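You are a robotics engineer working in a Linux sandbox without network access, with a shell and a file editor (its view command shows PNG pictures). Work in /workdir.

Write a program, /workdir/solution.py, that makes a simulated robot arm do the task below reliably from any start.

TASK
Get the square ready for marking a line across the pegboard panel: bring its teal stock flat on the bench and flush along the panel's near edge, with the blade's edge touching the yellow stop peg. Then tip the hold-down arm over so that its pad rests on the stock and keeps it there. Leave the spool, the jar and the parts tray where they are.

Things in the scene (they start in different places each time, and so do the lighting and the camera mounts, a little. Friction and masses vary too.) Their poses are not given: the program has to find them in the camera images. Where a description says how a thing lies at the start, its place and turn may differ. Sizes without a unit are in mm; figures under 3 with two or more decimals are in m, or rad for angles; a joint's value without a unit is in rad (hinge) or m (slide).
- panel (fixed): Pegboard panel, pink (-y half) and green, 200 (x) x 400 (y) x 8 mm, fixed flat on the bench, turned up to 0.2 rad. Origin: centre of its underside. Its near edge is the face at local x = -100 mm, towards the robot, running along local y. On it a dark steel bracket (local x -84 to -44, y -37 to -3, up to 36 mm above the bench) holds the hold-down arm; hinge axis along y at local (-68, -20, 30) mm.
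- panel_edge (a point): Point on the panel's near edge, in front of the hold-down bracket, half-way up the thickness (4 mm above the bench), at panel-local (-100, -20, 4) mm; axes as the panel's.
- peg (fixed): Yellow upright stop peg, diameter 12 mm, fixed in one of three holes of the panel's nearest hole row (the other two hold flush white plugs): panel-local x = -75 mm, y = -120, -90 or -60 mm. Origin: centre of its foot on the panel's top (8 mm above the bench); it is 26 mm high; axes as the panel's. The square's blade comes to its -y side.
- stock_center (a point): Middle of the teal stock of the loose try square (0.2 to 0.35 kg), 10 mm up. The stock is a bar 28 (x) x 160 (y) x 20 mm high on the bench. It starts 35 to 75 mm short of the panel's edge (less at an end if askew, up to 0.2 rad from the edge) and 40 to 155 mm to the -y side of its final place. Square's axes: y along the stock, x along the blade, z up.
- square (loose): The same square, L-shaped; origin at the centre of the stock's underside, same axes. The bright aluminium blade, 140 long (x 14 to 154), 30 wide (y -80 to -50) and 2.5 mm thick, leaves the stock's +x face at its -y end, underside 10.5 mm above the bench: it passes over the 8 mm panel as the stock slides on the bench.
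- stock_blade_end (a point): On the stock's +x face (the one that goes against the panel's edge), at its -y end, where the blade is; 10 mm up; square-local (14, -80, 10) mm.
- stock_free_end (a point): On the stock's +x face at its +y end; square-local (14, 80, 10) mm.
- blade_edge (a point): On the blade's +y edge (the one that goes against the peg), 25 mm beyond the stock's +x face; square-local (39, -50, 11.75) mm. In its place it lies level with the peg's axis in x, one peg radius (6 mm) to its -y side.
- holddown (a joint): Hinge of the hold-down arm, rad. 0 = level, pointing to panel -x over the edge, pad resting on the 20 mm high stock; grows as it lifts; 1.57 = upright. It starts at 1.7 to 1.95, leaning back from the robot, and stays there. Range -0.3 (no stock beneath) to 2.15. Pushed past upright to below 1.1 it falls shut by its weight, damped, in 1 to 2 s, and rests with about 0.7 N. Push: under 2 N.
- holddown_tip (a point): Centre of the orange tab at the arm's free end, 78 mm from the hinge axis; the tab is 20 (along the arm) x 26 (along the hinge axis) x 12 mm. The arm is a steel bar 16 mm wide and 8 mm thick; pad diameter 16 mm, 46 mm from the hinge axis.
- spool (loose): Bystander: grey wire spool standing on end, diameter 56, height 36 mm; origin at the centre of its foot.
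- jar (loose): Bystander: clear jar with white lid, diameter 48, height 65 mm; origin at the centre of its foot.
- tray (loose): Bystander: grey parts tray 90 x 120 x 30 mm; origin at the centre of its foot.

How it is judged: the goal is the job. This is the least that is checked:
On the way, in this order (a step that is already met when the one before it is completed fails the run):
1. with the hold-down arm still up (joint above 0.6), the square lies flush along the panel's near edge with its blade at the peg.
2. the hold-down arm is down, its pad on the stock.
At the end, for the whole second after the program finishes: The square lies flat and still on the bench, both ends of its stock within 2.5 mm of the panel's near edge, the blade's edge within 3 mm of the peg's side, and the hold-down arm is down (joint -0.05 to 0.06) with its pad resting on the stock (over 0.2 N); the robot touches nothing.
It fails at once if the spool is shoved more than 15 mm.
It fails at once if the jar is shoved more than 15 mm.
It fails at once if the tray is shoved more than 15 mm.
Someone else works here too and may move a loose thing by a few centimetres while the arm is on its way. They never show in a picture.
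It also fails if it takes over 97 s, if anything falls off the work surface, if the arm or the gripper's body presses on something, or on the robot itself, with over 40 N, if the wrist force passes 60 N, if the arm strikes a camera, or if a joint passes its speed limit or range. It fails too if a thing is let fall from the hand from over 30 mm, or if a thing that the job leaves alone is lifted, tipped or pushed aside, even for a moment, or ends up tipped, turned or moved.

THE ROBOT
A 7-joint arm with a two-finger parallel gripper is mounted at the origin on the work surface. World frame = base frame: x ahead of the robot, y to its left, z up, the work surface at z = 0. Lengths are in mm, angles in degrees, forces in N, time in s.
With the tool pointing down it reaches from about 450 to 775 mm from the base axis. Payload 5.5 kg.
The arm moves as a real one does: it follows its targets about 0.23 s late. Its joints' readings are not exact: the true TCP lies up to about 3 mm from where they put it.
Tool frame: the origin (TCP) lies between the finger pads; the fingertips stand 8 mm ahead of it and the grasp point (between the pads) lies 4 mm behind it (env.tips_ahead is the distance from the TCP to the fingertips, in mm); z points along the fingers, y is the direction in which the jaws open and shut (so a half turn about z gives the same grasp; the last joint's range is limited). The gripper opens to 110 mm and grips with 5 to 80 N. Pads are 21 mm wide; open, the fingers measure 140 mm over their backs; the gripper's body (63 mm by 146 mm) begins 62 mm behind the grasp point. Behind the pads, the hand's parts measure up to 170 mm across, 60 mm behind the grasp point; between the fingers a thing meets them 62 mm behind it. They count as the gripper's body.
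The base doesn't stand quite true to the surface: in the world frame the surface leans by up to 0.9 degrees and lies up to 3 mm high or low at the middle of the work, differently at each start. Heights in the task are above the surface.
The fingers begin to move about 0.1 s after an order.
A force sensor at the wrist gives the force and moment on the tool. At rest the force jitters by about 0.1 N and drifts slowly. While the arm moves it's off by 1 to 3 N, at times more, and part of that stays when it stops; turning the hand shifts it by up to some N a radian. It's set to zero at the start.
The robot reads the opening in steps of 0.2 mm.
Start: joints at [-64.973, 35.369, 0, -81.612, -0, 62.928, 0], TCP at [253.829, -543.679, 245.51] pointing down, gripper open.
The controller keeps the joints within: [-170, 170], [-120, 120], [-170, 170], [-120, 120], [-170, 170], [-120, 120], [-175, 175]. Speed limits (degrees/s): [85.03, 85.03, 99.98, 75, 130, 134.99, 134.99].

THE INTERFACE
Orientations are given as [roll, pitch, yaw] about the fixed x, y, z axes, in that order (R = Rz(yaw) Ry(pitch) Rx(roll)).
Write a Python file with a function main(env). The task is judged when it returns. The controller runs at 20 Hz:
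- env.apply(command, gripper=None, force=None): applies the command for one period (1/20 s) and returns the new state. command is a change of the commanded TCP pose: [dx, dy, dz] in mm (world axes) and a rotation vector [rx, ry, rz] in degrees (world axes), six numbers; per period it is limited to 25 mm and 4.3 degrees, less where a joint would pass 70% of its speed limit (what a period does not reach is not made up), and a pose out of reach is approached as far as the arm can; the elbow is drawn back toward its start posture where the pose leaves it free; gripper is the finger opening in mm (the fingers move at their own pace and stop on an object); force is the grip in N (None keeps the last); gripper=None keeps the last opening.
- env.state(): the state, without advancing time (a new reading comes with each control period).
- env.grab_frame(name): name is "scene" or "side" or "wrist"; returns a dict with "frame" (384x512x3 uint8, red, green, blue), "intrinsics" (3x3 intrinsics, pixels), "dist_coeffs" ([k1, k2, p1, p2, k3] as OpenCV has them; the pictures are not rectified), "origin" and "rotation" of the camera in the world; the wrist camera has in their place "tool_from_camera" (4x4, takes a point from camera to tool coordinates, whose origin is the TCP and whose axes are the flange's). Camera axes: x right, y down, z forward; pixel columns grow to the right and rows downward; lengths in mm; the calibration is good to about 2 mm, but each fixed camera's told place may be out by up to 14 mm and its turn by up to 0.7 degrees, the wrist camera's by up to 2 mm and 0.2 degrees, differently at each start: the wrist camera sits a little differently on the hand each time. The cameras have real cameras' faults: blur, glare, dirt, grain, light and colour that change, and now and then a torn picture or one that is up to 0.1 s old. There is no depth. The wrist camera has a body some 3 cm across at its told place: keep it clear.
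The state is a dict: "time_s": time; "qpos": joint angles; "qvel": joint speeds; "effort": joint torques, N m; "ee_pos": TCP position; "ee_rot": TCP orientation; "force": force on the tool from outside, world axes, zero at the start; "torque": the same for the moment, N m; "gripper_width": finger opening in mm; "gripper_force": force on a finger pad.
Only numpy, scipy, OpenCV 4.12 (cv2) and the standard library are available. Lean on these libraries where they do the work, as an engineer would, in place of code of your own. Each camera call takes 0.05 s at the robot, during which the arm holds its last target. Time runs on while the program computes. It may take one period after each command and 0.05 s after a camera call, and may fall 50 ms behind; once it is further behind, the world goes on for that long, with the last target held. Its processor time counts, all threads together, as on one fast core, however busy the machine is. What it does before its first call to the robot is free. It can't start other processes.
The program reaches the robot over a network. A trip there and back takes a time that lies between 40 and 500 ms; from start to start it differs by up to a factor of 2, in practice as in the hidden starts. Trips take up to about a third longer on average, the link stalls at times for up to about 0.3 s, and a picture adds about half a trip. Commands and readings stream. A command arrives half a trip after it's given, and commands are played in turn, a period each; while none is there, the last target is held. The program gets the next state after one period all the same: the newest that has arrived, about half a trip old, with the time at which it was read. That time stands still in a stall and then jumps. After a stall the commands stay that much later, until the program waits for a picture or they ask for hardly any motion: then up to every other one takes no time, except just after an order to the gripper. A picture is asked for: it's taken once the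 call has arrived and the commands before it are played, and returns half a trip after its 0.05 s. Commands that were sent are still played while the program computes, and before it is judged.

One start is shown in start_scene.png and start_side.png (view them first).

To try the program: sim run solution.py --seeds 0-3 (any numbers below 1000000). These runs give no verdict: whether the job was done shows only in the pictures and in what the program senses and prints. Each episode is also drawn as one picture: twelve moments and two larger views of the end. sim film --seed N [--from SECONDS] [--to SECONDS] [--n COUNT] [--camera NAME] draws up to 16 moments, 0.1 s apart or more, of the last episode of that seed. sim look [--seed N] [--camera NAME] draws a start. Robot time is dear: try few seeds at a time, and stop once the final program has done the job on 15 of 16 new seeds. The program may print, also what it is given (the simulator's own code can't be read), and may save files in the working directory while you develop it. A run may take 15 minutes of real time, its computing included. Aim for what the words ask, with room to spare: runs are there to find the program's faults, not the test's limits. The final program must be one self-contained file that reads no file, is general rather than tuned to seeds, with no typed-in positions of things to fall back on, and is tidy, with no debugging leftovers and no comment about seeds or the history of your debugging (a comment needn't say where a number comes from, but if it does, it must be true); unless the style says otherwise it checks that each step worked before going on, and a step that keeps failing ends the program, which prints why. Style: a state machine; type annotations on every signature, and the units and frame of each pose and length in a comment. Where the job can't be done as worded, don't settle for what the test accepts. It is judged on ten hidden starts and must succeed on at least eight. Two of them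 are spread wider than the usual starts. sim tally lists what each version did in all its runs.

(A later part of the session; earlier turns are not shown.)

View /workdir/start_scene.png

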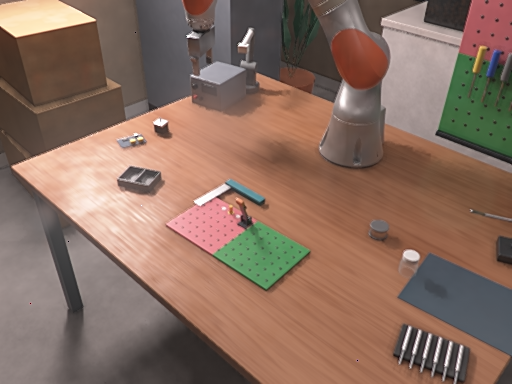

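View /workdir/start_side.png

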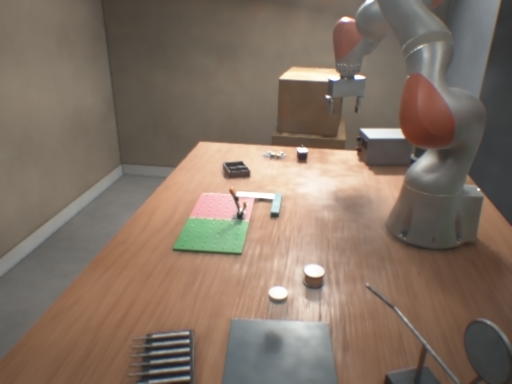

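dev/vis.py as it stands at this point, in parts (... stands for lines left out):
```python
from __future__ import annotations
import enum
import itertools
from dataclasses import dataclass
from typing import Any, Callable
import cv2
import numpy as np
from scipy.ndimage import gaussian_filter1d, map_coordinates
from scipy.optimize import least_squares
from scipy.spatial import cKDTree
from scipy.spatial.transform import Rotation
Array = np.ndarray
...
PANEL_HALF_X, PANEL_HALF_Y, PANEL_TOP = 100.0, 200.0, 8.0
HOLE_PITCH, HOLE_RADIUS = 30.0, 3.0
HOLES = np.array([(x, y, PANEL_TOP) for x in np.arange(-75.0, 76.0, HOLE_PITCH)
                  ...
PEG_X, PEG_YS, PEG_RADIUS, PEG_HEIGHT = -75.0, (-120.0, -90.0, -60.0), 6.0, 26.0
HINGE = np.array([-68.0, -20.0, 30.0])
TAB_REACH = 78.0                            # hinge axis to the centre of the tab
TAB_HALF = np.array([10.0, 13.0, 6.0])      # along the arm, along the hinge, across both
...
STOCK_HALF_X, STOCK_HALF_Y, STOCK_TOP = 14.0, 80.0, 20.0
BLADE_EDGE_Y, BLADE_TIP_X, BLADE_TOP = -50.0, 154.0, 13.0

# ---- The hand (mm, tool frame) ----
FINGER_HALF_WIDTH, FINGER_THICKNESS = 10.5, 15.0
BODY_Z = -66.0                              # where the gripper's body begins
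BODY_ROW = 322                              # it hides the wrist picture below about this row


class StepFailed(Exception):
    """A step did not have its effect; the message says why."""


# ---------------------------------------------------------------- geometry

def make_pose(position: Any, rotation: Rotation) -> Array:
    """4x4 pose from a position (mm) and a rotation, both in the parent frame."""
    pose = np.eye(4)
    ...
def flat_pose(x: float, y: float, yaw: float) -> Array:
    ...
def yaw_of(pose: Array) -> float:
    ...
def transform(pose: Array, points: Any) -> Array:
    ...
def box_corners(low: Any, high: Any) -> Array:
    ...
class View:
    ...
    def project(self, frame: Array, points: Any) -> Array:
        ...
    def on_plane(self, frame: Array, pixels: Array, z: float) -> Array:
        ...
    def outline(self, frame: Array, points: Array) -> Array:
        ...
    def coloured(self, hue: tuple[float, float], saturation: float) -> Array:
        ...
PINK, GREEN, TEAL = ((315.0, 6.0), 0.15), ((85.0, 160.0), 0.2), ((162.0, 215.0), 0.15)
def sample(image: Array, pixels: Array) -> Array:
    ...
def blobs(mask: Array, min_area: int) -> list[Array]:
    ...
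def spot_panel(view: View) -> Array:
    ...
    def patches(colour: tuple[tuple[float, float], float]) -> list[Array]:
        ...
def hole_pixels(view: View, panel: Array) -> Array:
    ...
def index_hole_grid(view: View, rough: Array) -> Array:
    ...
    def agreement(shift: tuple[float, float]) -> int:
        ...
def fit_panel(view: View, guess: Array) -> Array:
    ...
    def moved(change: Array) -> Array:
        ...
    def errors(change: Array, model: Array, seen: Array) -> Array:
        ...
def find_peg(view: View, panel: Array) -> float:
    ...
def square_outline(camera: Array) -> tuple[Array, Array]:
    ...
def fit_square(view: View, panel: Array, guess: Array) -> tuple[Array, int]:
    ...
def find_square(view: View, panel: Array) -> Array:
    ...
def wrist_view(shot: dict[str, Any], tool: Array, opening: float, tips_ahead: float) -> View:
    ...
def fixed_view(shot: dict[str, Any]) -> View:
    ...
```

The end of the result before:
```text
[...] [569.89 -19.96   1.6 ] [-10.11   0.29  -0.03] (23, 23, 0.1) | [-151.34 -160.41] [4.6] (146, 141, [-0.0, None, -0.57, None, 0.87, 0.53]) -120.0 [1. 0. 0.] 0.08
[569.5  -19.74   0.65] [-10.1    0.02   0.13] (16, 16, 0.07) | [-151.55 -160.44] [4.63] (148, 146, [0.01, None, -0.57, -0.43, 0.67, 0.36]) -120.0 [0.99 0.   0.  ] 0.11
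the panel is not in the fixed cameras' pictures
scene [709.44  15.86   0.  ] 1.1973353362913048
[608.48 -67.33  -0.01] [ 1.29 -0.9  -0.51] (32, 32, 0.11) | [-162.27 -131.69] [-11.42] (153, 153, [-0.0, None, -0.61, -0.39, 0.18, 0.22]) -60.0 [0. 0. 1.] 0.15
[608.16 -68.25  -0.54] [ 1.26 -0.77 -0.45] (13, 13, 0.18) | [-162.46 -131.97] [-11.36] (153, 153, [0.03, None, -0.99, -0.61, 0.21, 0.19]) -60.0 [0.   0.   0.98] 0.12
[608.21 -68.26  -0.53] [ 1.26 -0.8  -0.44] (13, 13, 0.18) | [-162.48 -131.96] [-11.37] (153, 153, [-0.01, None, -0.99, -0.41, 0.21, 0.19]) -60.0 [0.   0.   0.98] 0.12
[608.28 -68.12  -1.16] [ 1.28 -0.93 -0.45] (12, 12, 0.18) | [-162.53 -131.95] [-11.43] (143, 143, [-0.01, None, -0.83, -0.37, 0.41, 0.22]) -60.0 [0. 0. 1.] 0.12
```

```bash
cd /workdir; python3 - <<'E'
s=open('dev/vis.py').read()
s='\n'.join(l for l in s.split('\n') if not l.strip().startswith('DBG'))
head='''"""Seat a try square against a pegboard panel's edge and stop peg, then close the hold-down on it.

The square is slid, never lifted: two spread fingers push the stock to the edge, the back of the
shut fingers pushes it along the edge to the peg. Each push ends on felt contact and is checked
with the wrist camera, which measures the square against the panel's hole grid.

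Lengths are in mm, forces in N, times in s; angles are in rad unless marked as degrees. A pose is
a 4x4 matrix. Frames: world (robot base), tool (TCP), panel and square (as the task defines them).
"""
'''
s=head+s.rstrip()+'''


def holddown_pose(angle: float) -> Array:
    """Pose of the hold-down arm (panel frame, mm): origin on the hinge, the arm along -x, +z its back."""
    return make_pose(HINGE, Rotation.from_euler("y", angle))


def find_holddown(view: View, panel: Array) -> float:
    """Hinge angle (rad) at which the tab's outline best separates orange from its surroundings."""
    red, green, blue = np.moveaxis(view.rgb.astype(np.float32), 2, 0)
    orange = (red - 0.5 * green - blue) / (red + green + blue + 20)
    centre = np.array([-TAB_REACH, 0.0, 0.0])

    def contrast(angle: float) -> float:
        arm = panel @ holddown_pose(angle)
        inside = view.outline(arm, box_corners(centre - TAB_HALF, centre + TAB_HALF))
        around = view.outline(arm, box_corners(centre - TAB_HALF - 3, centre + TAB_HALF + 3)) & ~inside
        inside, around = inside & view.clear, around & view.clear
        return float(orange[inside].mean() - orange[around].mean()) if min(inside.sum(), around.sum()) > 50 else 0.0

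    coarse = max(np.arange(-0.3, 2.2, 0.1), key=contrast)
    angle = max(coarse + np.arange(-0.08, 0.09, 0.02), key=contrast)
    if contrast(angle) < 0.04:
        raise StepFailed("the hold-down's orange tab is not in view")
    return float(angle)


def gaps(square: Array, peg_y: float) -> tuple[Array, float]:
    """Gaps (mm) from the stock's two ends to the panel's edge, and from the blade to the peg.

    The square's pose and peg_y are in the panel frame.
    """
    ends = transform(square, [[STOCK_HALF_X, -STOCK_HALF_Y, 0], [STOCK_HALF_X, STOCK_HALF_Y, 0]])
    peg = transform(np.linalg.inv(square), [PEG_X, peg_y, 0])
    return -PANEL_HALF_X - ends[:, 0], float(peg[1] - PEG_RADIUS - BLADE_EDGE_Y)


# ---------------------------------------------------------------- motion

def hand_rotation(lean: float) -> Rotation:
    """Hand pointing down, jaws along y, camera on the +x side, its top leant back by `lean` degrees."""
    return Rotation.from_euler("y", 180 - lean, degrees=True)


def hand_pose(panel: Array, point: Any, lean: float, on_hand: Any = (0.0, 0.0, 0.0)) -> Array:
    """TCP pose (world frame) that puts `on_hand` (tool frame, mm) at `point` (panel frame, mm).

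    The hand is squared to the panel and leans as near to `lean` (degrees) as the arm's reach allows.
    """
    for angle in sorted(np.arange(-20.0, 20.5, 1.0), key=lambda a: abs(a - lean)):
        rotation = hand_rotation(angle)
        pose = panel @ make_pose(point - rotation.apply(on_hand), rotation)
        if WRIST_REACH[0] < np.linalg.norm(transform(pose, WRIST) - SHOULDER) < WRIST_REACH[1]:
            return pose
    raise StepFailed("a place the hand must go to is out of reach")


def shifted(pose: Array, offset: Array) -> Array:
    """The pose moved by an offset (mm) given in its parent frame."""
    return make_pose(offset, Rotation.identity()) @ pose


class Arm:
    """Cartesian moves on top of the streamed, incremental command interface."""

    def __init__(self, env: Any) -> None:
        self.env = env
        self.state: dict[str, Any] = env.state()
        self.target = self.pose()               # commanded TCP pose, world frame, mm
        self.opening = OPEN                     # commanded finger opening, mm

    def pose(self) -> Array:
        """Newest TCP pose read, world frame, mm."""
        return make_pose(self.state["ee_pos"], Rotation.from_euler("xyz", self.state["ee_rot"], degrees=True))

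    def force(self) -> Array:
        """Newest force on the tool, world frame, N."""
        return np.array(self.state["force"], float)

    def offset(self, start: Array, goal: Array) -> Array:
        """Shift (mm) and rotation vector (degrees), world axes, from one pose to another."""
        turn = Rotation.from_matrix(goal[:3, :3] @ start[:3, :3].T)
        return np.r_[goal[:3, 3] - start[:3, 3], turn.as_rotvec(degrees=True)]

    def step(self, change: Array) -> None:
        """Commands one period's shift (mm) and rotation vector (degrees), world axes."""
        self.state = self.env.apply(change, gripper=self.opening)
        turn = Rotation.from_rotvec(change[3:], degrees=True) * Rotation.from_matrix(self.target[:3, :3])
        self.target = make_pose(self.target[:3, 3] + change[:3], turn)

    def wait(self, seconds: float) -> None:
        """Holds the target."""
        for _ in range(round(seconds / PERIOD)):
            self.step(np.zeros(6))

    def move(self, goal: Array, speed: float, limit: float = BUMP_FORCE, ease: bool = True) -> None:
        """Straight move to a TCP pose (world frame) at a mean speed (mm/s); backs out above `limit` N."""
        start, rest = self.target, self.force()
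        whole = self.offset(start, goal)
        duration = max(np.linalg.norm(whole[:3]) / speed, np.linalg.norm(whole[3:]) / TURN_SPEED)
        if ease:
            duration = max(duration, np.sqrt(6 * np.linalg.norm(whole[:3]) / ACCELERATION))
        done = np.linspace(0, 1, int(duration / PERIOD) + 2)
        for share in np.diff(done ** 2 * (3 - 2 * done) if ease else done):
            self.step(share * whole)
            if np.linalg.norm(self.force() - rest) > limit:
                self.back_off(whole[:3] / max(np.linalg.norm(whole[:3]), 1e-6))
                raise StepFailed("the hand met something on its way")

    def back_off(self, direction: Array) -> None:
        """Takes the target to just behind the pose last read; direction is the way it went, world frame."""
        change = self.offset(self.target, shifted(self.pose(), -BACK_OFF * direction))
        periods = 1 + int(np.linalg.norm(change[:3]) / 10)
        for _ in range(periods):
            self.step(change / periods)

    def settle(self) -> None:
        """Waits until arm and fingers are where they were sent; makes up for any clipped command."""
        for _ in range(3):
            for _ in range(round(2.0 / PERIOD)):
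                self.step(np.zeros(6))
                error = self.offset(self.pose(), self.target)
                if (np.linalg.norm(error[:3]) < 0.3 and np.linalg.norm(error[3:]) < 0.1
                        and abs(self.state["gripper_width"] - self.opening) < 2):
                    return
            goal, self.target = self.target, self.pose()
            self.move(goal, PUSH_SPEED)
        raise StepFailed("the arm does not reach its target")

    def feel(self, direction: Array, distance: float) -> bool:
        """Creeps along a unit direction (world frame) for up to `distance` mm; True once it is resisted."""
        rest = self.force()
        stride = CREEP_SPEED * PERIOD
        strides = [stride] * round(distance / stride) + [0.0] * round(0.6 / PERIOD)
        for length in strides:
            self.step(np.r_[length * direction, 0.0, 0.0, 0.0])
            if (rest - self.force()) @ direction > CONTACT_FORCE or np.linalg.norm(self.force() - rest) > BUMP_FORCE:
                self.back_off(direction)
                return True
        return False

    def look(self) -> View:
        """Wrist picture, taken at rest."""
        self.settle()
        shot = self.env.grab_frame("wrist")
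        self.state = self.env.state()
        return wrist_view(shot, self.pose(), self.opening, self.env.tips_ahead)


# ---------------------------------------------------------------- the job

class State(enum.Enum):
    SPOT = enum.auto()          # find the panel roughly with a fixed camera
    SURVEY = enum.auto()        # find panel, peg and square from high above
    INSPECT = enum.auto()       # measure the gaps and choose what comes next
    PUSH_TO_EDGE = enum.auto()
    PUSH_TO_PEG = enum.auto()
    TIP_HOLDDOWN = enum.auto()
    VERIFY = enum.auto()
    DONE = enum.auto()


class Job:
    """The state machine: each state's method returns the next state or raises StepFailed."""

    def __init__(self, env: Any) -> None:
        self.env = env
        self.arm = Arm(env)
        self.panel = np.eye(4)      # world frame, mm; set by SPOT
        self.square = np.eye(4)     # panel frame, mm; set by SURVEY
        self.peg_y = 0.0            # panel frame, mm; set by SURVEY
        self.failures = dict.fromkeys(State, 0)
        # For each state: its method, and the state to go back to when it fails.
        self.table: dict[State, tuple[Callable[[], State], State]] = {
            State.SPOT: (self.spot, State.SPOT),
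            State.SURVEY: (self.survey, State.SURVEY),
            State.INSPECT: (self.inspect, State.SURVEY),
            State.PUSH_TO_EDGE: (self.push_to_edge, State.INSPECT),
            State.PUSH_TO_PEG: (self.push_to_peg, State.INSPECT),
            State.TIP_HOLDDOWN: (self.tip_holddown, State.VERIFY),
            State.VERIFY: (self.verify, State.VERIFY),
        }

    def run(self) -> None:
        """Runs the states until the job is done, one keeps failing or time is up."""
        state = State.SPOT
        while state is not State.DONE:
            if self.arm.state["time_s"] > LAST_START.get(state.name, np.inf):
                self.report(f"giving up: no time left for {state.name}")
                return
            method, fallback = self.table[state]
            try:
                state = method()
            except StepFailed as failure:
                self.failures[state] += 1
                self.report(f"{state.name} failed: {failure}")
                self.rise(HOVER_HEIGHT if state is not State.TIP_HOLDDOWN else CLEAR_HEIGHT)
                if self.failures[state] >= MAX_FAILURES:
                    self.report(f"giving up: {state.name} failed {MAX_FAILURES} times")
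                    return
                state = fallback
        self.report("done: the square is seated and held down")

    def report(self, text: str) -> None:
        print(f"[{self.arm.state['time_s']:5.1f} s] {text}")

    # -- helpers

    def rise(self, height: float) -> None:
        """Lifts the fingertips to at least `height` mm above the bench."""
        tips = transform(np.linalg.inv(self.panel) @ self.arm.target, [0, 0, self.env.tips_ahead])
        if tips[2] < height:
            self.arm.move(shifted(self.arm.target, (height - tips[2]) * self.panel[:3, 2]), TRAVEL_SPEED, np.inf)

    def observe(self, measure: Callable[[View], Any]) -> Any:
        """Measures something in a wrist picture, taking up to three in case one is spoilt."""
        for _ in range(2):
            try:
                return measure(self.arm.look())
            except StepFailed:
                continue
        return measure(self.arm.look())

    def aim_camera(self, point: Any) -> None:
        """Brings the wrist camera to a point (panel frame, mm), looking about straight down."""
        self.arm.opening = OPEN
        self.arm.move(hand_pose(self.panel, point, LOOK_LEAN, self.camera_on_hand), TRAVEL_SPEED)

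    def measure_square(self, view: View) -> None:
        """Updates the poses of panel and square from one picture."""
        self.panel = fit_panel(view, self.panel)
        self.square = find_square(view, self.panel)

    def seated(self) -> bool:
        """Reports the gaps last measured; True if all are closed."""
        edge, peg = gaps(self.square, self.peg_y)
        self.report(f"gaps: blade end {edge[0]:.1f}, free end {edge[1]:.1f}, peg {peg:.1f} mm")
        return bool(max(*edge, peg) < SEATED)

    def lower_beside_square(self, start: Callable[[], Array]) -> None:
        """Lowers the hand to start() (world frame, from self.square), if the square is still there."""
        for _ in range(3):
            planned = self.square
            self.arm.move(shifted(start(), (HOVER_HEIGHT - PUSH_HEIGHT) * self.panel[:3, 2]), TRAVEL_SPEED)
            self.square = self.observe(lambda view: find_square(view, self.panel))
            ends = [[0, -STOCK_HALF_Y, 0], [0, STOCK_HALF_Y, 0]]
            if np.abs(transform(self.square, ends) - transform(planned, ends)).max() < STAND_OFF / 2:
                self.square = planned
                self.arm.move(start(), LOWER_SPEED)
                return
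            self.report("the square has been moved")
        raise StepFailed("the square keeps moving")

    def push(self, seat: Array, direction: Array, to_contact: bool) -> None:
        """Pushes along a unit direction to the TCP pose `seat`, both in the world frame, and lifts off."""
        remaining = (seat[:3, 3] - self.arm.target[:3, 3]) @ direction
        if remaining > CREEP_BEFORE:
            self.arm.move(shifted(seat, -CREEP_BEFORE * direction), PUSH_SPEED)
        self.arm.settle()
        if to_contact and not self.arm.feel(direction, CREEP_BEFORE + CREEP_BEYOND):
            self.report("no contact felt")
        self.arm.move(shifted(self.arm.target, -BACK_OFF * direction), PUSH_SPEED, np.inf)
        self.rise(HOVER_HEIGHT)

    # -- states

    def spot(self) -> State:
        self.camera_on_hand = self.env.grab_frame("wrist")["tool_from_camera"][:3, 3]
        camera = ("scene", "side")[self.failures[State.SPOT] % 2]
        self.panel = spot_panel(fixed_view(self.env.grab_frame(camera)))
        return State.SURVEY

    def survey(self) -> State:
        def measure(view: View) -> None:
            self.panel = fit_panel(view, index_hole_grid(view, self.panel))
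            self.peg_y = find_peg(view, self.panel)
            self.square = find_square(view, self.panel)

        self.aim_camera(SURVEY_POINTS[self.failures[State.SURVEY] % len(SURVEY_POINTS)])
        self.observe(measure)
        self.report(f"panel at {self.panel[:3, 3].round(1)}, turned {yaw_of(self.panel):.2f}; peg at y = {self.peg_y:.0f}")
        return State.INSPECT

    def inspect(self) -> State:
        self.aim_camera([SEATED_X, np.clip(self.square[1, 3] - 20, -170, 0), INSPECT_HEIGHT])
        self.observe(self.measure_square)
        if self.seated():
            return State.TIP_HOLDDOWN
        edge, peg = gaps(self.square, self.peg_y)
        if peg < -PEG_RADIUS:
            raise StepFailed("the blade is not on the peg's -y side")
        return State.PUSH_TO_PEG if peg >= SEATED and edge.max() < NEAR_EDGE else State.PUSH_TO_EDGE

    def push_to_edge(self) -> State:
        """Both fingers, spread, on the stock's back: this also turns it parallel to the edge."""
        toe = [-FINGER_HALF_WIDTH, 0.0, self.env.tips_ahead]      # leading edge of the fingertips, tool frame
        spread = PUSH_OPENING / 2 + FINGER_THICKNESS

        def start() -> Array:
            back = transform(self.square, [[-STOCK_HALF_X, -spread, 0], [-STOCK_HALF_X, spread, 0]])
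            return hand_pose(self.panel, [back[:, 0].min() - STAND_OFF, back[:, 1].mean(), PUSH_HEIGHT], PUSH_LEAN, toe)

        self.arm.opening = PUSH_OPENING
        self.lower_beside_square(start)
        y = transform(self.square, [-STOCK_HALF_X, 0, 0])[1]
        # With both fingers beyond the panel's corner, pressing would swing the stock round it.
        backed = y + PUSH_OPENING / 2 > -PANEL_HALF_Y + 10
        seat = hand_pose(self.panel, [SEATED_X - STOCK_HALF_X, y, PUSH_HEIGHT], PUSH_LEAN, toe)
        self.push(seat, self.panel[:3, 0], backed)
        self.square = flat_pose(SEATED_X, y, 0)
        return State.INSPECT

    def push_to_peg(self) -> State:
        """The back of a shut finger on the stock's end, off centre so that the free end hugs the edge."""
        toe = [-FINGER_HALF_WIDTH, FINGER_THICKNESS, self.env.tips_ahead]      # fingertip's corner, tool frame

        def start() -> Array:
            x, y, _ = transform(self.square, [END_PUSH_X, -STOCK_HALF_Y, 0])
            return hand_pose(self.panel, [x, y - STAND_OFF, PUSH_HEIGHT], PUSH_LEAN, toe)

        self.arm.opening = 0.0
        self.lower_beside_square(start)
        y = self.peg_y - PEG_RADIUS - BLADE_EDGE_Y
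        x = transform(self.square, [END_PUSH_X, -STOCK_HALF_Y, 0])[0]
        self.push(hand_pose(self.panel, [x, y - STOCK_HALF_Y, PUSH_HEIGHT], PUSH_LEAN, toe), self.panel[:3, 1], True)
        self.square = flat_pose(SEATED_X, y, 0)
        return State.INSPECT

    def tip_holddown(self) -> State:
        """Comes down behind the tab and follows its arc, over upright, to where the arm falls by itself."""
        heel = [FINGER_HALF_WIDTH, 0.0, self.env.tips_ahead]      # fingertips' edge nearest the robot, tool frame
        tab_back = [-TAB_REACH + 3, 0.0, TAB_HALF[2]]             # where they bear, hold-down arm's frame
        arc = [transform(holddown_pose(angle), tab_back) for angle in np.linspace(*TIP_ARC, 9)]
        self.arm.opening = 0.0
        self.rise(CLEAR_HEIGHT)
        self.arm.move(hand_pose(self.panel, [*arc[0][:2], CLEAR_HEIGHT], 0, heel), TRAVEL_SPEED)
        self.arm.settle()
        self.arm.move(hand_pose(self.panel, arc[0], 0, heel), PUSH_SPEED)
        for point in arc[1:]:
            self.arm.move(hand_pose(self.panel, point, 0, heel), TIP_SPEED, ease=False)
        self.arm.wait(0.5)
        self.rise(CLEAR_HEIGHT)
        return State.VERIFY

    def verify(self) -> State:
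        """Looks from the side of the hold-down, so that its height shows."""
        def measure(view: View) -> float:
            self.measure_square(view)
            return find_holddown(view, self.panel)

        self.aim_camera([SEATED_X, HINGE[1] - 90, INSPECT_HEIGHT])
        angle = self.observe(measure)
        if angle > HOLDDOWN_SHUT:
            self.arm.wait(1.5)      # it may still be falling
            angle = self.observe(measure)
        self.report(f"hold-down at {angle:.2f} rad")
        seated = self.seated()
        if angle > TIP_ARC[1]:
            return State.TIP_HOLDDOWN if seated else State.INSPECT
        if abs(angle) > HOLDDOWN_SHUT:
            raise StepFailed("the hold-down's pad is not resting on the stock")
        if not seated:
            raise StepFailed("the square has shifted under the hold-down")
        return State.DONE


def main(env: Any) -> None:
    Job(env).run()
'''
s=s.replace('''

class StepFailed''','''OPEN = 110.0                                # widest finger opening

# ---- The arm ----
PERIOD = 0.05                               # s
SHOULDER = np.array([0.0, 0.0, 360.0])      # world frame, mm
WRIST = np.array([0.0, 0.0, -275.5])        # tool frame, mm
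WRIST_REACH = (425.0, 790.0)                # shoulder to wrist, mm, with the elbow well inside its range
TRAVEL_SPEED, PUSH_SPEED, TIP_SPEED, LOWER_SPEED, CREEP_SPEED = 220.0, 50.0, 45.0, 30.0, 2.5    # mm/s
TURN_SPEED = 30.0                           # degrees/s
ACCELERATION = 900.0                        # mm/s^2
CONTACT_FORCE, BUMP_FORCE = 5.0, 14.0       # N

# ---- The plan (mm, panel frame) ----
SEATED_X = -PANEL_HALF_X - STOCK_HALF_X     # the stock's middle when it is flush
SURVEY_POINTS = ([-150.0, -130.0, 440.0], [-170.0, -100.0, 500.0], [-130.0, -160.0, 470.0])     # camera places
INSPECT_HEIGHT = 280.0                      # of the camera
PUSH_HEIGHT, HOVER_HEIGHT, CLEAR_HEIGHT = 8.0, 36.0, 140.0      # of the fingertips; the last clears the hold-down
LOOK_LEAN, PUSH_LEAN = 14.0, 10.0           # degrees; leaning keeps the camera well above the hold-down
PUSH_OPENING = 100.0                        # finger opening for the push to the edge
END_PUSH_X = 5.0                            # square frame: how far the finger covers the stock's end
STAND_OFF = 12.0                            # fingers to stock while they are lowered
CREEP_BEFORE, CREEP_BEYOND = 4.0, 6.0       # contact is felt for around the place where it is expected
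BACK_OFF = 3.0
NEAR_EDGE = 7.0                             # gap within which the edge guides the stock to the peg
SEATED = 1.0                                # gap that the camera cannot tell from contact
TIP_ARC = (2.35, 0.85)                      # hinge angles, rad, between which the fingers follow the tab
HOLDDOWN_SHUT = 0.1                         # rad, as well as the camera can tell
MAX_FAILURES = 3
LAST_START = {"SURVEY": 80.0, "PUSH_TO_EDGE": 78.0, "PUSH_TO_PEG": 78.0, "TIP_HOLDDOWN": 87.0, "VERIFY": 92.0}  # s


class StepFailed''',1)
open('solution.py','w').write(s)
E
cat > dev/hook.py <<'E'

import pickle as _p
_main=main
class _E:
    def __init__(s,e): s.e=e; s.tips_ahead=e.tips_ahead; s.log=[]; s.pics=[]
    def state(s): return s.e.state()
    def apply(s,c,gripper=None,force=None):
        r=s.e.apply(c,gripper=gripper,force=force); s.log.append((np.array(c),gripper,r)); return r
    def grab_frame(s,n):
        f=s.e.grab_frame(n); s.pics.append(dict(f,name=n,state=s.e.state())); return f
def main(env):
    e=_E(env)
    try: _main(e)
    finally:
        k=abs(int([p for p in e.pics if p['name']=='scene'][0]['origin'][0]*1000))%100000
        _p.dump((e.log,e.pics),open('/workdir/dev/r_%d.pkl'%k,'wb')); print('log',k)
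E
cat > dev/go.sh <<'E'
cd /workdir; cat solution.py dev/hook.py > dev/run.py; sim run dev/run.py --seeds $1
E
sh dev/go.sh 2
```

```text
seed 2: ran (39.42 s, 0.5 s of it while the program computed)
  peaks (forces smoothed over 0.04 s; joint_speed as a share of its limit): {'wrist_N': 12.74, 'joint_speed': 0.69}
  printed:
    [  4.3 s] panel at [685.6 167.4   2. ], turned -0.18; peg at y = -90
    [  6.3 s] gaps: blade end 52.4, free end 42.3, peg 108.2 mm
    [ 15.3 s] gaps: blade end -0.2, free end 0.2, peg 102.5 mm
    [ 26.6 s] gaps: blade end -0.1, free end 0.1, peg 0.4 mm
    [ 37.9 s] hold-down at -0.02 rad
    [ 37.9 s] gaps: blade end -0.2, free end 0.1, peg 0.5 mm
    [ 37.9 s] done: the square is seated and held down
    log 17064
seed 2 drawn, picture: /workdir/pics/film_6_2.png
1 run
```

View /workdir/pics/film_6_2.png

```bash
cd /workdir; cat > dev/show.py <<'E'
import sys,pickle,numpy as np,cv2
np.set_printoptions(precision=2,suppress=True,linewidth=200)
log,pics=pickle.load(open(f'dev/r_{sys.argv[1]}.pkl','rb'))
ims=[p['frame'].copy() for p in pics[2:]]
for im,p in zip(ims,pics[2:]): cv2.putText(im,'%.1f'%p['state']['time_s'],(5,375),0,.7,(255,255,255),2)
while len(ims)%3: ims.append(ims[0]*0)
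cv2.imwrite('dev/m.png',np.vstack([np.hstack(ims[i:i+3]) for i in range(0,len(ims),3)])[...,::-1])
if len(sys.argv)>2:
  c=np.array(log[0][2]['ee_pos'])
  for i,(d,g,s) in enumerate(log):
    c=c+d[:3]
    for a in sys.argv[2:]:
      t0,t1,k=map(float,a.split(':'))
      if t0<s['time_s']<t1 and i%k==0: print('%.2f'%s['time_s'],c,s['ee_pos']-c,s['force'],s['gripper_width'],np.abs(s['qvel']).max().round())
E
python3 dev/show.py 17064 8:14:2 18:25:2 28:35:4
```

View /workdir/dev/m.png

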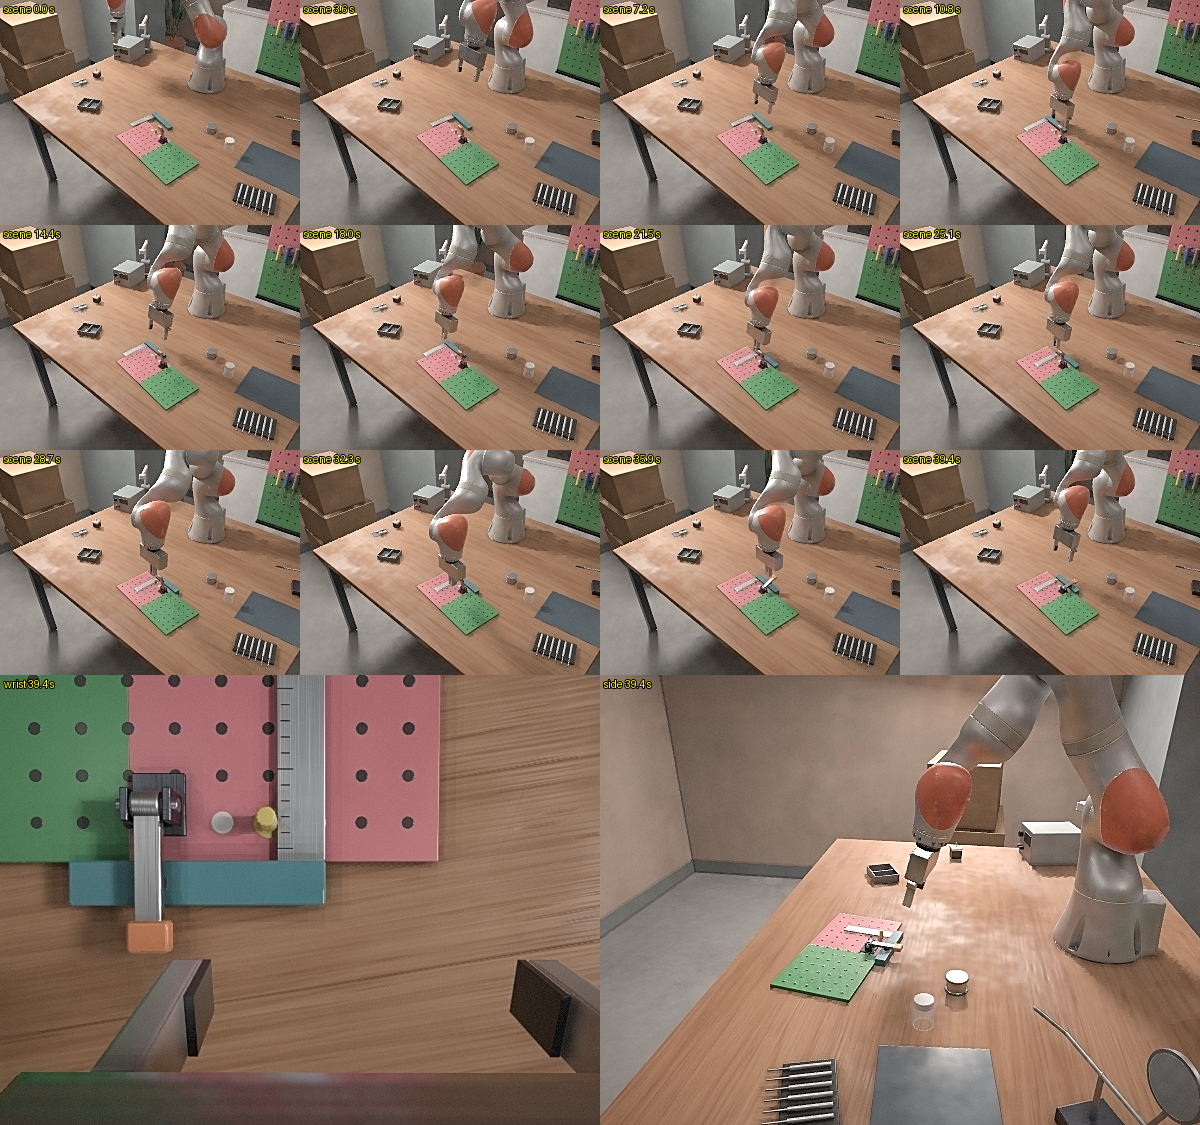

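```text
8.32 [460.46  55.19  40.7 ] [0.03 0.04 0.19] [0.06 0.17 0.07] 99.904 0.0
8.43 [460.47  55.21  39.05] [-0.01  0.03  1.84] [0.08 0.14 0.17] 99.904 0.0
8.52 [460.49  55.24  36.13] [-0.01  0.    4.7 ] [0.06 0.06 0.27] 99.904 0.0
8.62 [460.51  55.29  32.32] [-0.04 -0.08  7.95] [-0.08 -0.01  0.03] 99.904 1.0
8.72 [460.53  55.34  28.03] [-0.03 -0.08 10.65] [ 0.55  0.04 -0.24] 99.904 3.0
8.82 [460.56  55.39  23.64] [-0.02 -0.09 12.49] [-0.04 -0.18  0.26] 99.904 4.0
8.93 [460.58  55.44  19.54] [-0.03 -0.09 13.24] [-0.04  0.3   0.05] 99.904 5.0
9.03 [460.6   55.48  16.13] [-0.03 -0.12 12.77] [-0.34 -0.17  0.02] 99.904 6.0
9.12 [460.61  55.5   13.79] [-0.01 -0.07 11.05] [ 0.23 -0.16  0.07] 99.904 6.0
9.22 [460.61  55.51  12.93] [-0.02 -0.05  8.04] [ 0.4   0.1  -0.78] 99.904 5.0
9.32 [461.76  55.31  12.93] [-1.18  0.18  4.74] [ 0.31  0.22 -0.18] 99.904 4.0
9.43 [464.94  54.74  12.93] [-4.34  0.76  2.4 ] [-0.01  0.41  0.09] 99.904 3.0
9.53 [469.74  53.89  12.92] [-8.81  1.6   1.12] [-0.42 -0.05 -0.21] 99.904 2.0
9.62 [475.75  52.81  12.92] [-13.72   2.43   0.49] [-0.51  0.14 -0.12] 99.904 3.0
9.72 [482.57  51.6   12.92] [-17.65   3.18   0.19] [-0.13 -0.15 -0.01] 99.904 5.0
9.82 [489.8   50.31  12.92] [-20.78   3.75   0.03] [-0.15 -0.2  -0.42] 99.904 7.0
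9.92 [497.03  49.02  12.92] [-23.16   4.19  -0.04] [-1.25 -0.28  0.14] 99.904 8.0
10.03 [503.86  47.8   12.92] [-23.29   4.2   -0.07] [-1.45  1.17  0.7 ] 99.904 9.0
10.12 [509.87  46.73  12.92] [-22.46   4.07  -0.06] [-0.59 -0.08  0.14] 99.904 10.0
10.22 [514.67  45.88  12.92] [-20.42   3.69  -0.1 ] [-0.8  -0.07  0.31] 99.904 10.0
10.32 [517.84  45.31  12.92] [-16.9    3.13  -0.1 ] [-0.04 -0.24 -0.53] 99.904 9.0
10.43 [518.99  45.11  12.92] [-12.06   2.25  -0.09] [-0.63  0.09 -0.18] 99.904 8.0
10.53 [518.99  45.11  12.92] [-7.09  1.27 -0.06] [-0.26  0.52 -0.41] 99.904 6.0
10.62 [518.99  45.11  12.92] [-3.63  0.68 -0.07] [-0.14  0.33 -0.5 ] 99.904 4.0
10.72 [518.99  45.11  12.92] [-1.87  0.26 -0.09] [-0.13  0.65 -0.15] 99.904 2.0
10.82 [518.99  45.11  12.92] [-0.81  0.23 -0.06] [-0.47  0.32 -0.18] 99.904 2.0
10.93 [518.99  45.11  12.92] [-0.4   0.1  -0.07] [-0.5   0.19 -0.08] 99.904 2.0
11.03 [518.99  45.11  12.92] [-0.19  0.09 -0.07] [-0.57  0.29 -0.05] 99.904 2.0
11.12 [519.24  45.06  12.92] [-0.37  0.1  -0.07] [-0.53  0.28 -0.21] 99.904 3.0
11.22 [519.48  45.02  12.92] [-0.59  0.11 -0.08] [-0.63  0.41 -0.23] 99.904 2.0
11.32 [519.73  44.98  12.92] [-0.71  0.18 -0.05] [-0.62  0.3  -0.21] 99.904 2.0
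11.43 [519.98  44.93  12.92] [-0.81  0.16 -0.06] [-0.62  0.26 -0.2 ] 99.904 2.0
11.52 [520.22  44.89  12.92] [-0.89  0.15 -0.09] [-0.54  0.13 -0.31] 99.904 1.0
11.62 [520.47  44.84  12.92] [-0.88  0.2  -0.08] [-0.46  0.27 -0.32] 99.904 1.0
11.72 [520.72  44.8   12.92] [-0.88  0.14 -0.08] [-0.59  0.21 -0.04] 99.904 1.0
11.82 [520.96  44.76  12.92] [-0.91  0.19 -0.09] [-0.59  0.1  -0.13] 99.904 2.0
11.93 [521.21  44.71  12.92] [-0.92  0.2  -0.09] [-0.51  0.18 -0.15] 99.904 2.0
12.02 [521.45  44.67  12.92] [-0.92  0.17 -0.06] [-0.58  0.23 -0.27] 99.904 2.0
12.12 [521.7   44.62  12.93] [-0.92  0.16 -0.07] [-0.46  0.22 -0.29] 99.904 2.0
12.22 [521.95  44.58  12.93] [-0.89  0.17 -0.07] [-0.36  0.08 -0.26] 99.904 2.0
12.32 [522.19  44.54  12.93] [-0.9   0.17 -0.08] [-0.5   0.24 -0.29] 99.904 2.0
12.43 [522.44  44.49  12.93] [-0.9   0.18 -0.07] [-0.49  0.42 -0.3 ] 99.904 2.0
12.52 [522.68  44.45  12.93] [-0.95  0.19 -0.09] [-0.46  0.03 -0.29] 99.904 2.0
12.62 [522.93  44.41  12.93] [-0.92  0.15 -0.09] [-0.58  0.09 -0.13] 99.904 2.0
12.72 [523.18  44.36  12.93] [-0.95  0.19 -0.11] [-1.16  0.15 -0.  ] 99.904 2.0
12.82 [523.42  44.32  12.93] [-1.05  0.19 -0.11] [-2.91  0.55  0.37] 99.904 2.0
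12.93 [523.67  44.27  12.93] [-1.19  0.23 -0.17] [-5.24  0.93  1.81] 99.904 2.0
13.03 [519.49  44.91  12.76] [ 3.04 -0.46 -0.04] [-7.9   1.37  4.48] 99.904 1.0
13.12 [517.3   45.3   12.76] [ 5.33 -0.85 -0.05] [-10.75   2.     7.42] 99.904 1.0
13.22 [516.53  45.43  13.78] [ 5.74 -0.92 -1.04] [-1.08  0.16  0.54] 99.904 2.0
13.32 [516.49  45.35  20.53] [ 4.17 -0.55 -7.74] [ 0.21  0.46 -0.1 ] 99.904 3.0
13.43 [516.44  45.24  30.23] [  2.22  -0.13 -17.23] [-0.23  0.02 -0.41] 99.904 3.0
13.53 [516.39  45.14  38.95] [  1.08   0.12 -23.71] [ 0.02  0.41 -0.8 ] 99.904 5.0
13.62 [516.37  45.09  42.73] [  0.52   0.19 -22.17] [-0.09 -0.5  -0.18] 99.904 9.0
13.72 [515.84  43.54  46.27] [  0.91   1.74 -18.99] [-0.15 -0.2  -0.1 ] 99.904 10.0
13.82 [514.43  39.39  55.69] [  2.2    5.79 -20.97] [ 0.05 -0.39  0.25] 99.904 8.0
13.93 [512.4   33.46  69.18] [  4.02  11.26 -29.28] [0.29 0.84 0.09] 107.96799999999999 7.0
18.06 [522.85 -65.01  14.17] [-0.02 -0.06 12.24] [0.13 0.01 0.43] 0.448 5.0
18.16 [522.86 -65.    12.52] [-0.02 -0.06  9.94] [0.44 0.05 0.03] 0.448 5.0
18.26 [522.89 -64.83  12.3 ] [-0.03 -0.2   6.53] [0.43 0.41 0.34] 0.448 4.0
18.36 [523.11 -63.61  12.31] [-0.28 -1.38  3.58] [0.09 0.16 0.07] 0.448 3.0
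18.45 [523.52 -61.26  12.34] [-0.7  -3.67  1.78] [ 0.05  0.5  -0.07] 0.448 2.0
18.56 [524.12 -57.91  12.37] [-1.21 -6.64  0.68] [-0.11  0.27 -0.08] 0.448 1.0
18.65 [524.88 -53.68  12.41] [-1.8  -9.89  0.22] [-0.06  0.06  0.18] 0.448 3.0
18.76 [525.78 -48.66  12.46] [ -2.29 -12.71  -0.03] [-0.05  0.24  0.17] 0.448 4.0
18.86 [526.79 -42.99  12.52] [ -2.73 -15.46  -0.11] [ 0.21  0.26 -0.06] 0.448 5.0
18.96 [527.9  -36.78  12.58] [ -3.16 -17.84  -0.2 ] [ 0.17  0.47 -0.08] 0.448 7.0
18.97 [529.09 -30.13  12.65] [ -4.32 -24.08  -0.29] [ 0.01  0.37 -0.23] 0.448 7.0
19.15 [530.33 -23.17  12.72] [ -3.94 -22.05  -0.27] [-0.62 -0.48  0.83] 0.448 8.0
19.26 [531.61 -16.01  12.79] [ -4.46 -24.66  -0.32] [-1.   -0.58  0.45] 0.448 5.0
19.36 [532.91  -8.77  12.87] [ -5.13 -28.62  -0.34] [-1.11 -0.93 -0.09] 0.448 6.0
19.46 [534.2   -1.55  12.94] [ -5.63 -31.08  -0.41] [-0.93 -0.75 -0.29] 0.448 8.0
19.56 [535.46   5.53  13.01] [ -5.79 -32.26  -0.41] [-0.68 -0.74 -0.42] 0.448 10.0
19.66 [536.68  12.34  13.08] [ -5.82 -32.51  -0.41] [-0.45 -0.7  -0.24] 0.448 10.0
19.76 [537.84  18.79  13.14] [ -5.66 -32.01  -0.36] [-0.9  -0.84  0.34] 0.448 10.0
19.85 [538.9   24.74  13.2 ] [ -5.6  -31.47  -0.39] [-1.4  -1.04 -0.05] 0.448 11.0
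19.96 [539.86  30.1   13.26] [ -5.22 -29.16  -0.38] [-0.93 -0.03 -0.55] 0.448 10.0
20.06 [540.69  34.74  13.31] [ -4.83 -26.92  -0.37] [-1.08 -0.34  0.27] 0.448 10.0
20.16 [541.37  38.54  13.34] [ -4.31 -24.13  -0.31] [-0.66 -0.35  0.25] 0.448 9.0
20.26 [541.88  41.41  13.37] [ -3.73 -20.84  -0.28] [-0.59 -0.09 -0.05] 0.448 9.0
20.36 [542.2   43.21  13.39] [ -3.06 -16.98  -0.25] [-0.85 -0.62 -0.09] 0.448 8.0
20.45 [542.31  43.83  13.4 ] [ -2.34 -12.99  -0.2 ] [-0.81 -0.33  0.3 ] 0.448 7.0
20.56 [542.31  43.83  13.4 ] [-1.52 -8.33 -0.17] [-0.7  -0.17 -0.03] 0.448 5.0
20.65 [542.31  43.83  13.4 ] [-0.97 -5.19 -0.11] [-0.81  0.25  0.08] 0.448 4.0
20.76 [542.31  43.83  13.4 ] [-0.52 -2.59 -0.1 ] [-0.87  0.04  0.29] 0.448 2.0
20.85 [542.31  43.83  13.4 ] [-0.29 -1.3  -0.08] [-1.06 -0.45  0.06] 0.448 1.0
20.96 [542.31  43.83  13.4 ] [-0.17 -0.55 -0.08] [-0.86 -0.65  0.23] 0.448 1.0
21.06 [542.31  43.83  13.4 ] [-0.08 -0.27 -0.05] [-1.02 -0.28  0.24] 0.448 0.0
21.16 [542.33  43.96  13.4 ] [-0.14 -0.28 -0.08] [-0.9  -0.34 -0.09] 0.448 0.0
21.26 [542.38  44.2   13.4 ] [-0.16 -0.43 -0.1 ] [-0.79 -0.32  0.03] 0.448 0.0
21.35 [542.42  44.45  13.4 ] [-0.15 -0.63 -0.05] [-0.78 -0.38  0.02] 0.448 0.0
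21.46 [542.47  44.69  13.41] [-0.25 -0.82 -0.1 ] [-0.75 -0.47 -0.13] 0.448 0.0
21.56 [542.51  44.94  13.41] [-0.24 -0.87 -0.09] [-0.86 -0.42 -0.09] 0.448 0.0
21.66 [542.55  45.19  13.41] [-0.21 -0.91 -0.07] [-0.86 -0.5   0.13] 0.448 0.0
21.76 [542.6   45.43  13.41] [-0.23 -0.92 -0.09] [-0.8  -0.47  0.07] 0.448 0.0
21.86 [542.64  45.68  13.42] [-0.26 -0.94 -0.08] [-0.8  -0.6   0.21] 0.448 0.0
21.96 [542.69  45.92  13.42] [-0.23 -0.89 -0.06] [-0.92 -0.71  0.17] 0.448 0.0
22.06 [542.73  46.17  13.42] [-0.28 -0.94 -0.09] [-0.77 -0.72  0.15] 0.448 0.0
22.16 [542.77  46.42  13.42] [-0.26 -0.9  -0.07] [-1.11 -0.75  0.23] 0.448 0.0
22.26 [542.82  46.66  13.43] [-0.27 -0.93 -0.08] [-1.02 -0.75  0.26] 0.448 1.0
22.36 [542.86  46.91  13.43] [-0.24 -0.93 -0.09] [-0.93 -0.57  0.21] 0.448 1.0
22.46 [542.91  47.16  13.43] [-0.23 -0.93 -0.07] [-1.06 -0.75  0.23] 0.448 0.0
22.55 [542.95  47.4   13.43] [-0.25 -0.92 -0.07] [-0.91 -0.71 -0.01] 0.448 0.0
22.66 [542.99  47.65  13.44] [-0.28 -0.89 -0.09] [-1.05 -0.73  0.2 ] 0.448 0.0
22.76 [543.04  47.89  13.44] [-0.28 -0.93 -0.1 ] [-1.13 -0.79  0.25] 0.448 0.0
22.86 [543.08  48.14  13.44] [-0.28 -0.93 -0.12] [-1.14 -0.58  0.17] 0.448 0.0
22.96 [543.13  48.39  13.44] [-0.22 -0.92 -0.07] [-1.24 -0.54 -0.02] 0.448 0.0
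23.05 [543.17  48.63  13.45] [-0.25 -0.89 -0.1 ] [-1.21 -0.6   0.22] 0.448 0.0
23.16 [543.21  48.88  13.45] [-0.24 -0.9  -0.07] [-1.06 -0.65  0.34] 0.448 0.0
23.25 [543.26  49.12  13.45] [-0.27 -0.89 -0.1 ] [-1.01 -0.6   0.26] 0.448 1.0
23.36 [543.3   49.37  13.45] [-0.25 -0.91 -0.1 ] [-0.98 -0.43  0.17] 0.448 0.0
23.46 [543.35  49.62  13.46] [-0.25 -0.91 -0.09] [-1.14 -0.6   0.32] 0.448 0.0
23.56 [543.39  49.86  13.46] [-0.26 -0.93 -0.09] [-0.98 -0.71  0.29] 0.448 0.0
23.66 [543.43  50.11  13.46] [-0.27 -0.91 -0.1 ] [-1.14 -0.59  0.16] 0.448 0.0
23.76 [543.48  50.35  13.46] [-0.24 -0.93 -0.08] [-1.11 -0.42  0.25] 0.448 0.0
23.86 [543.52  50.6   13.47] [-0.25 -0.92 -0.08] [-1.13 -0.65  0.33] 0.448 0.0
23.96 [543.57  50.85  13.47] [-0.26 -0.99 -0.1 ] [-1.43 -1.89  0.65] 0.448 0.0
24.06 [543.61  51.09  13.47] [-0.3  -1.12 -0.1 ] [-1.91 -3.59  1.42] 0.448 0.0
24.16 [543.65  51.34  13.47] [-0.32 -1.24 -0.1 ] [-2.41 -5.27  2.26] 0.448 0.0
24.24 [542.64  46.33  13.39] [ 0.68  3.9  -0.03] [-2.89 -6.84  3.05] 0.448 0.0
24.35 [542.25  44.15  13.36] [1.1  6.21 0.02] [-3.65 -9.    4.11] 0.448 0.0
24.46 [542.23  44.11  17.13] [ 1.04  5.61 -3.75] [0.08 0.47 0.38] 0.448 2.0
24.55 [542.18  44.03  25.81] [  0.81   3.98 -12.44] [ 0.15 -0.03  0.44] 0.448 3.0
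24.65 [542.13  43.94  35.48] [  0.48   2.18 -21.77] [ 0.19 -0.32 -0.48] 0.448 2.0
24.76 [542.09  43.88  42.2 ] [  0.23   1.12 -25.71] [-0.01  0.15 -1.16] 0.448 5.0
24.86 [541.89  44.42  44.06] [  0.35   0.01 -21.8 ] [-0.21  0.21 -0.45] 0.448 9.0
24.96 [540.47  48.4   50.15] [  1.78  -4.22 -20.46] [ 0.18  1.02 -0.29] 0.448 9.0
28.17 [680.31 144.81 148.84] [-35.02  -8.72  -0.38] [ 0.69  0.02 -0.12] 0.448 43.0
28.36 [680.31 144.81 148.84] [-18.36  -4.53  -0.24] [0.92 0.14 0.49] 0.448 15.0
28.57 [680.31 144.81 148.84] [-13.8   -3.46  -0.21] [0.21 0.09 0.03] 0.448 3.0
28.77 [680.31 144.81 148.84] [-13.06  -3.23  -0.17] [0.07 0.14 0.15] 0.448 1.0
28.98 [680.31 144.81 148.84] [-12.9   -3.22  -0.17] [0.14 0.05 0.1 ] 0.448 1.0
29.18 [680.31 144.81 148.84] [-12.9   -3.18  -0.19] [-0.03  0.1   0.1 ] 0.448 0.0
29.38 [680.31 144.81 148.84] [-12.86  -3.19  -0.18] [0.04 0.15 0.2 ] 0.448 1.0
29.57 [680.31 144.81 148.84] [-12.86  -3.24  -0.16] [0.03 0.02 0.06] 0.448 1.0
29.77 [680.31 144.81 148.84] [-12.86  -3.18  -0.18] [-0.    0.13  0.14] 0.448 1.0
29.97 [680.31 144.81 148.84] [-12.87  -3.2   -0.18] [-0.04  0.04  0.2 ] 0.448 0.0
30.18 [683.65 145.66 148.86] [-16.21  -4.07  -0.22] [0.01 0.17 0.14] 0.448 0.0
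30.38 [693.21 148.06 148.94] [-25.04  -6.22  -0.24] [-0.63 -0.33 -0.05] 0.448 6.0
30.57 [693.21 148.06 148.94] [-18.24  -4.54  -0.16] [ 0.43 -0.21 -0.22] 0.448 13.0
30.77 [693.21 148.06 148.94] [-14.05  -3.46  -0.16] [ 0.05  0.14 -0.05] 0.448 4.0
30.98 [693.21 148.06 148.94] [-13.08  -3.24  -0.16] [-0.13  0.16  0.03] 0.448 1.0
31.18 [693.23 148.12 144.76] [-12.91  -3.26   4.02] [-0.19  0.11  0.04] 0.448 0.0
31.38 [693.27 148.26 134.23] [-12.89  -3.38  13.16] [0.1  0.09 0.62] 0.448 2.0
31.57 [693.32 148.44 120.34] [-12.9   -3.46  20.68] [-0.17 -0.42 -0.06] 0.448 4.0
31.77 [693.37 148.63 106.07] [-12.89  -3.46  23.74] [ 0.14 -0.41  0.1 ] 0.448 6.0
31.98 [693.42 148.79  94.42] [-12.91  -3.43  21.73] [ 0.09  0.07 -0.64] 0.448 6.0
32.17 [693.44 148.87  88.37] [-12.89  -3.39  14.59] [-0.08  0.76 -0.43] 0.448 5.0
32.38 [689.14 149.58  92.26] [-8.6  -3.95  0.93] [ 0.07  0.69 -0.02] 0.448 3.0
32.58 [683.4  150.52  97.83] [-4.42 -4.59 -7.34] [-0.04  0.04 -0.16] 0.448 4.0
32.77 [676.74 151.64 102.22] [-2.07 -5.01 -8.33] [0.27 0.13 0.12] 0.448 6.0
32.98 [669.92 152.8  106.27] [-0.84 -5.23 -7.84] [-0.35  0.57 -0.2 ] 0.448 7.0
33.17 [662.58 154.06 109.32] [ 0.35 -5.43 -6.64] [ 0.06 -0.03  0.05] 0.448 8.0
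33.37 [655.02 155.37 111.65] [ 0.93 -5.55 -5.3 ] [ 0.24  0.24 -0.19] 0.448 8.0
33.58 [647.25 156.73 113.27] [ 1.11 -5.6  -3.69] [ 0.26  0.15 -0.42] 0.448 8.0
33.77 [639.37 158.12 113.75] [ 1.38 -5.67 -2.1 ] [ 0.13  0.   -0.31] 0.448 8.0
33.98 [631.44 159.53 113.86] [ 1.55 -5.74 -0.8 ] [ 1.01 -0.82 -0.53] 0.448 8.0
34.17 [623.64 160.93 112.47] [ 1.8  -5.8   1.06] [ 0.41 -0.11  0.05] 0.448 8.0
34.37 [615.93 162.32 110.72] [ 1.61 -5.76  2.48] [-0.16  0.19  0.89] 0.448 8.0
34.47 [608.53 163.68 107.88] [ 5.13 -6.47  4.81] [ 0.39 -0.08  0.08] 0.448 8.0
34.77 [601.45 164.99 104.36] [ 1.53 -5.81  5.93] [ 0.48 -0.32  0.39] 0.448 6.0
34.98 [594.69 166.24 100.16] [ 2.09 -5.95  7.93] [0.07 0.23 0.06] 0.448 7.0
```

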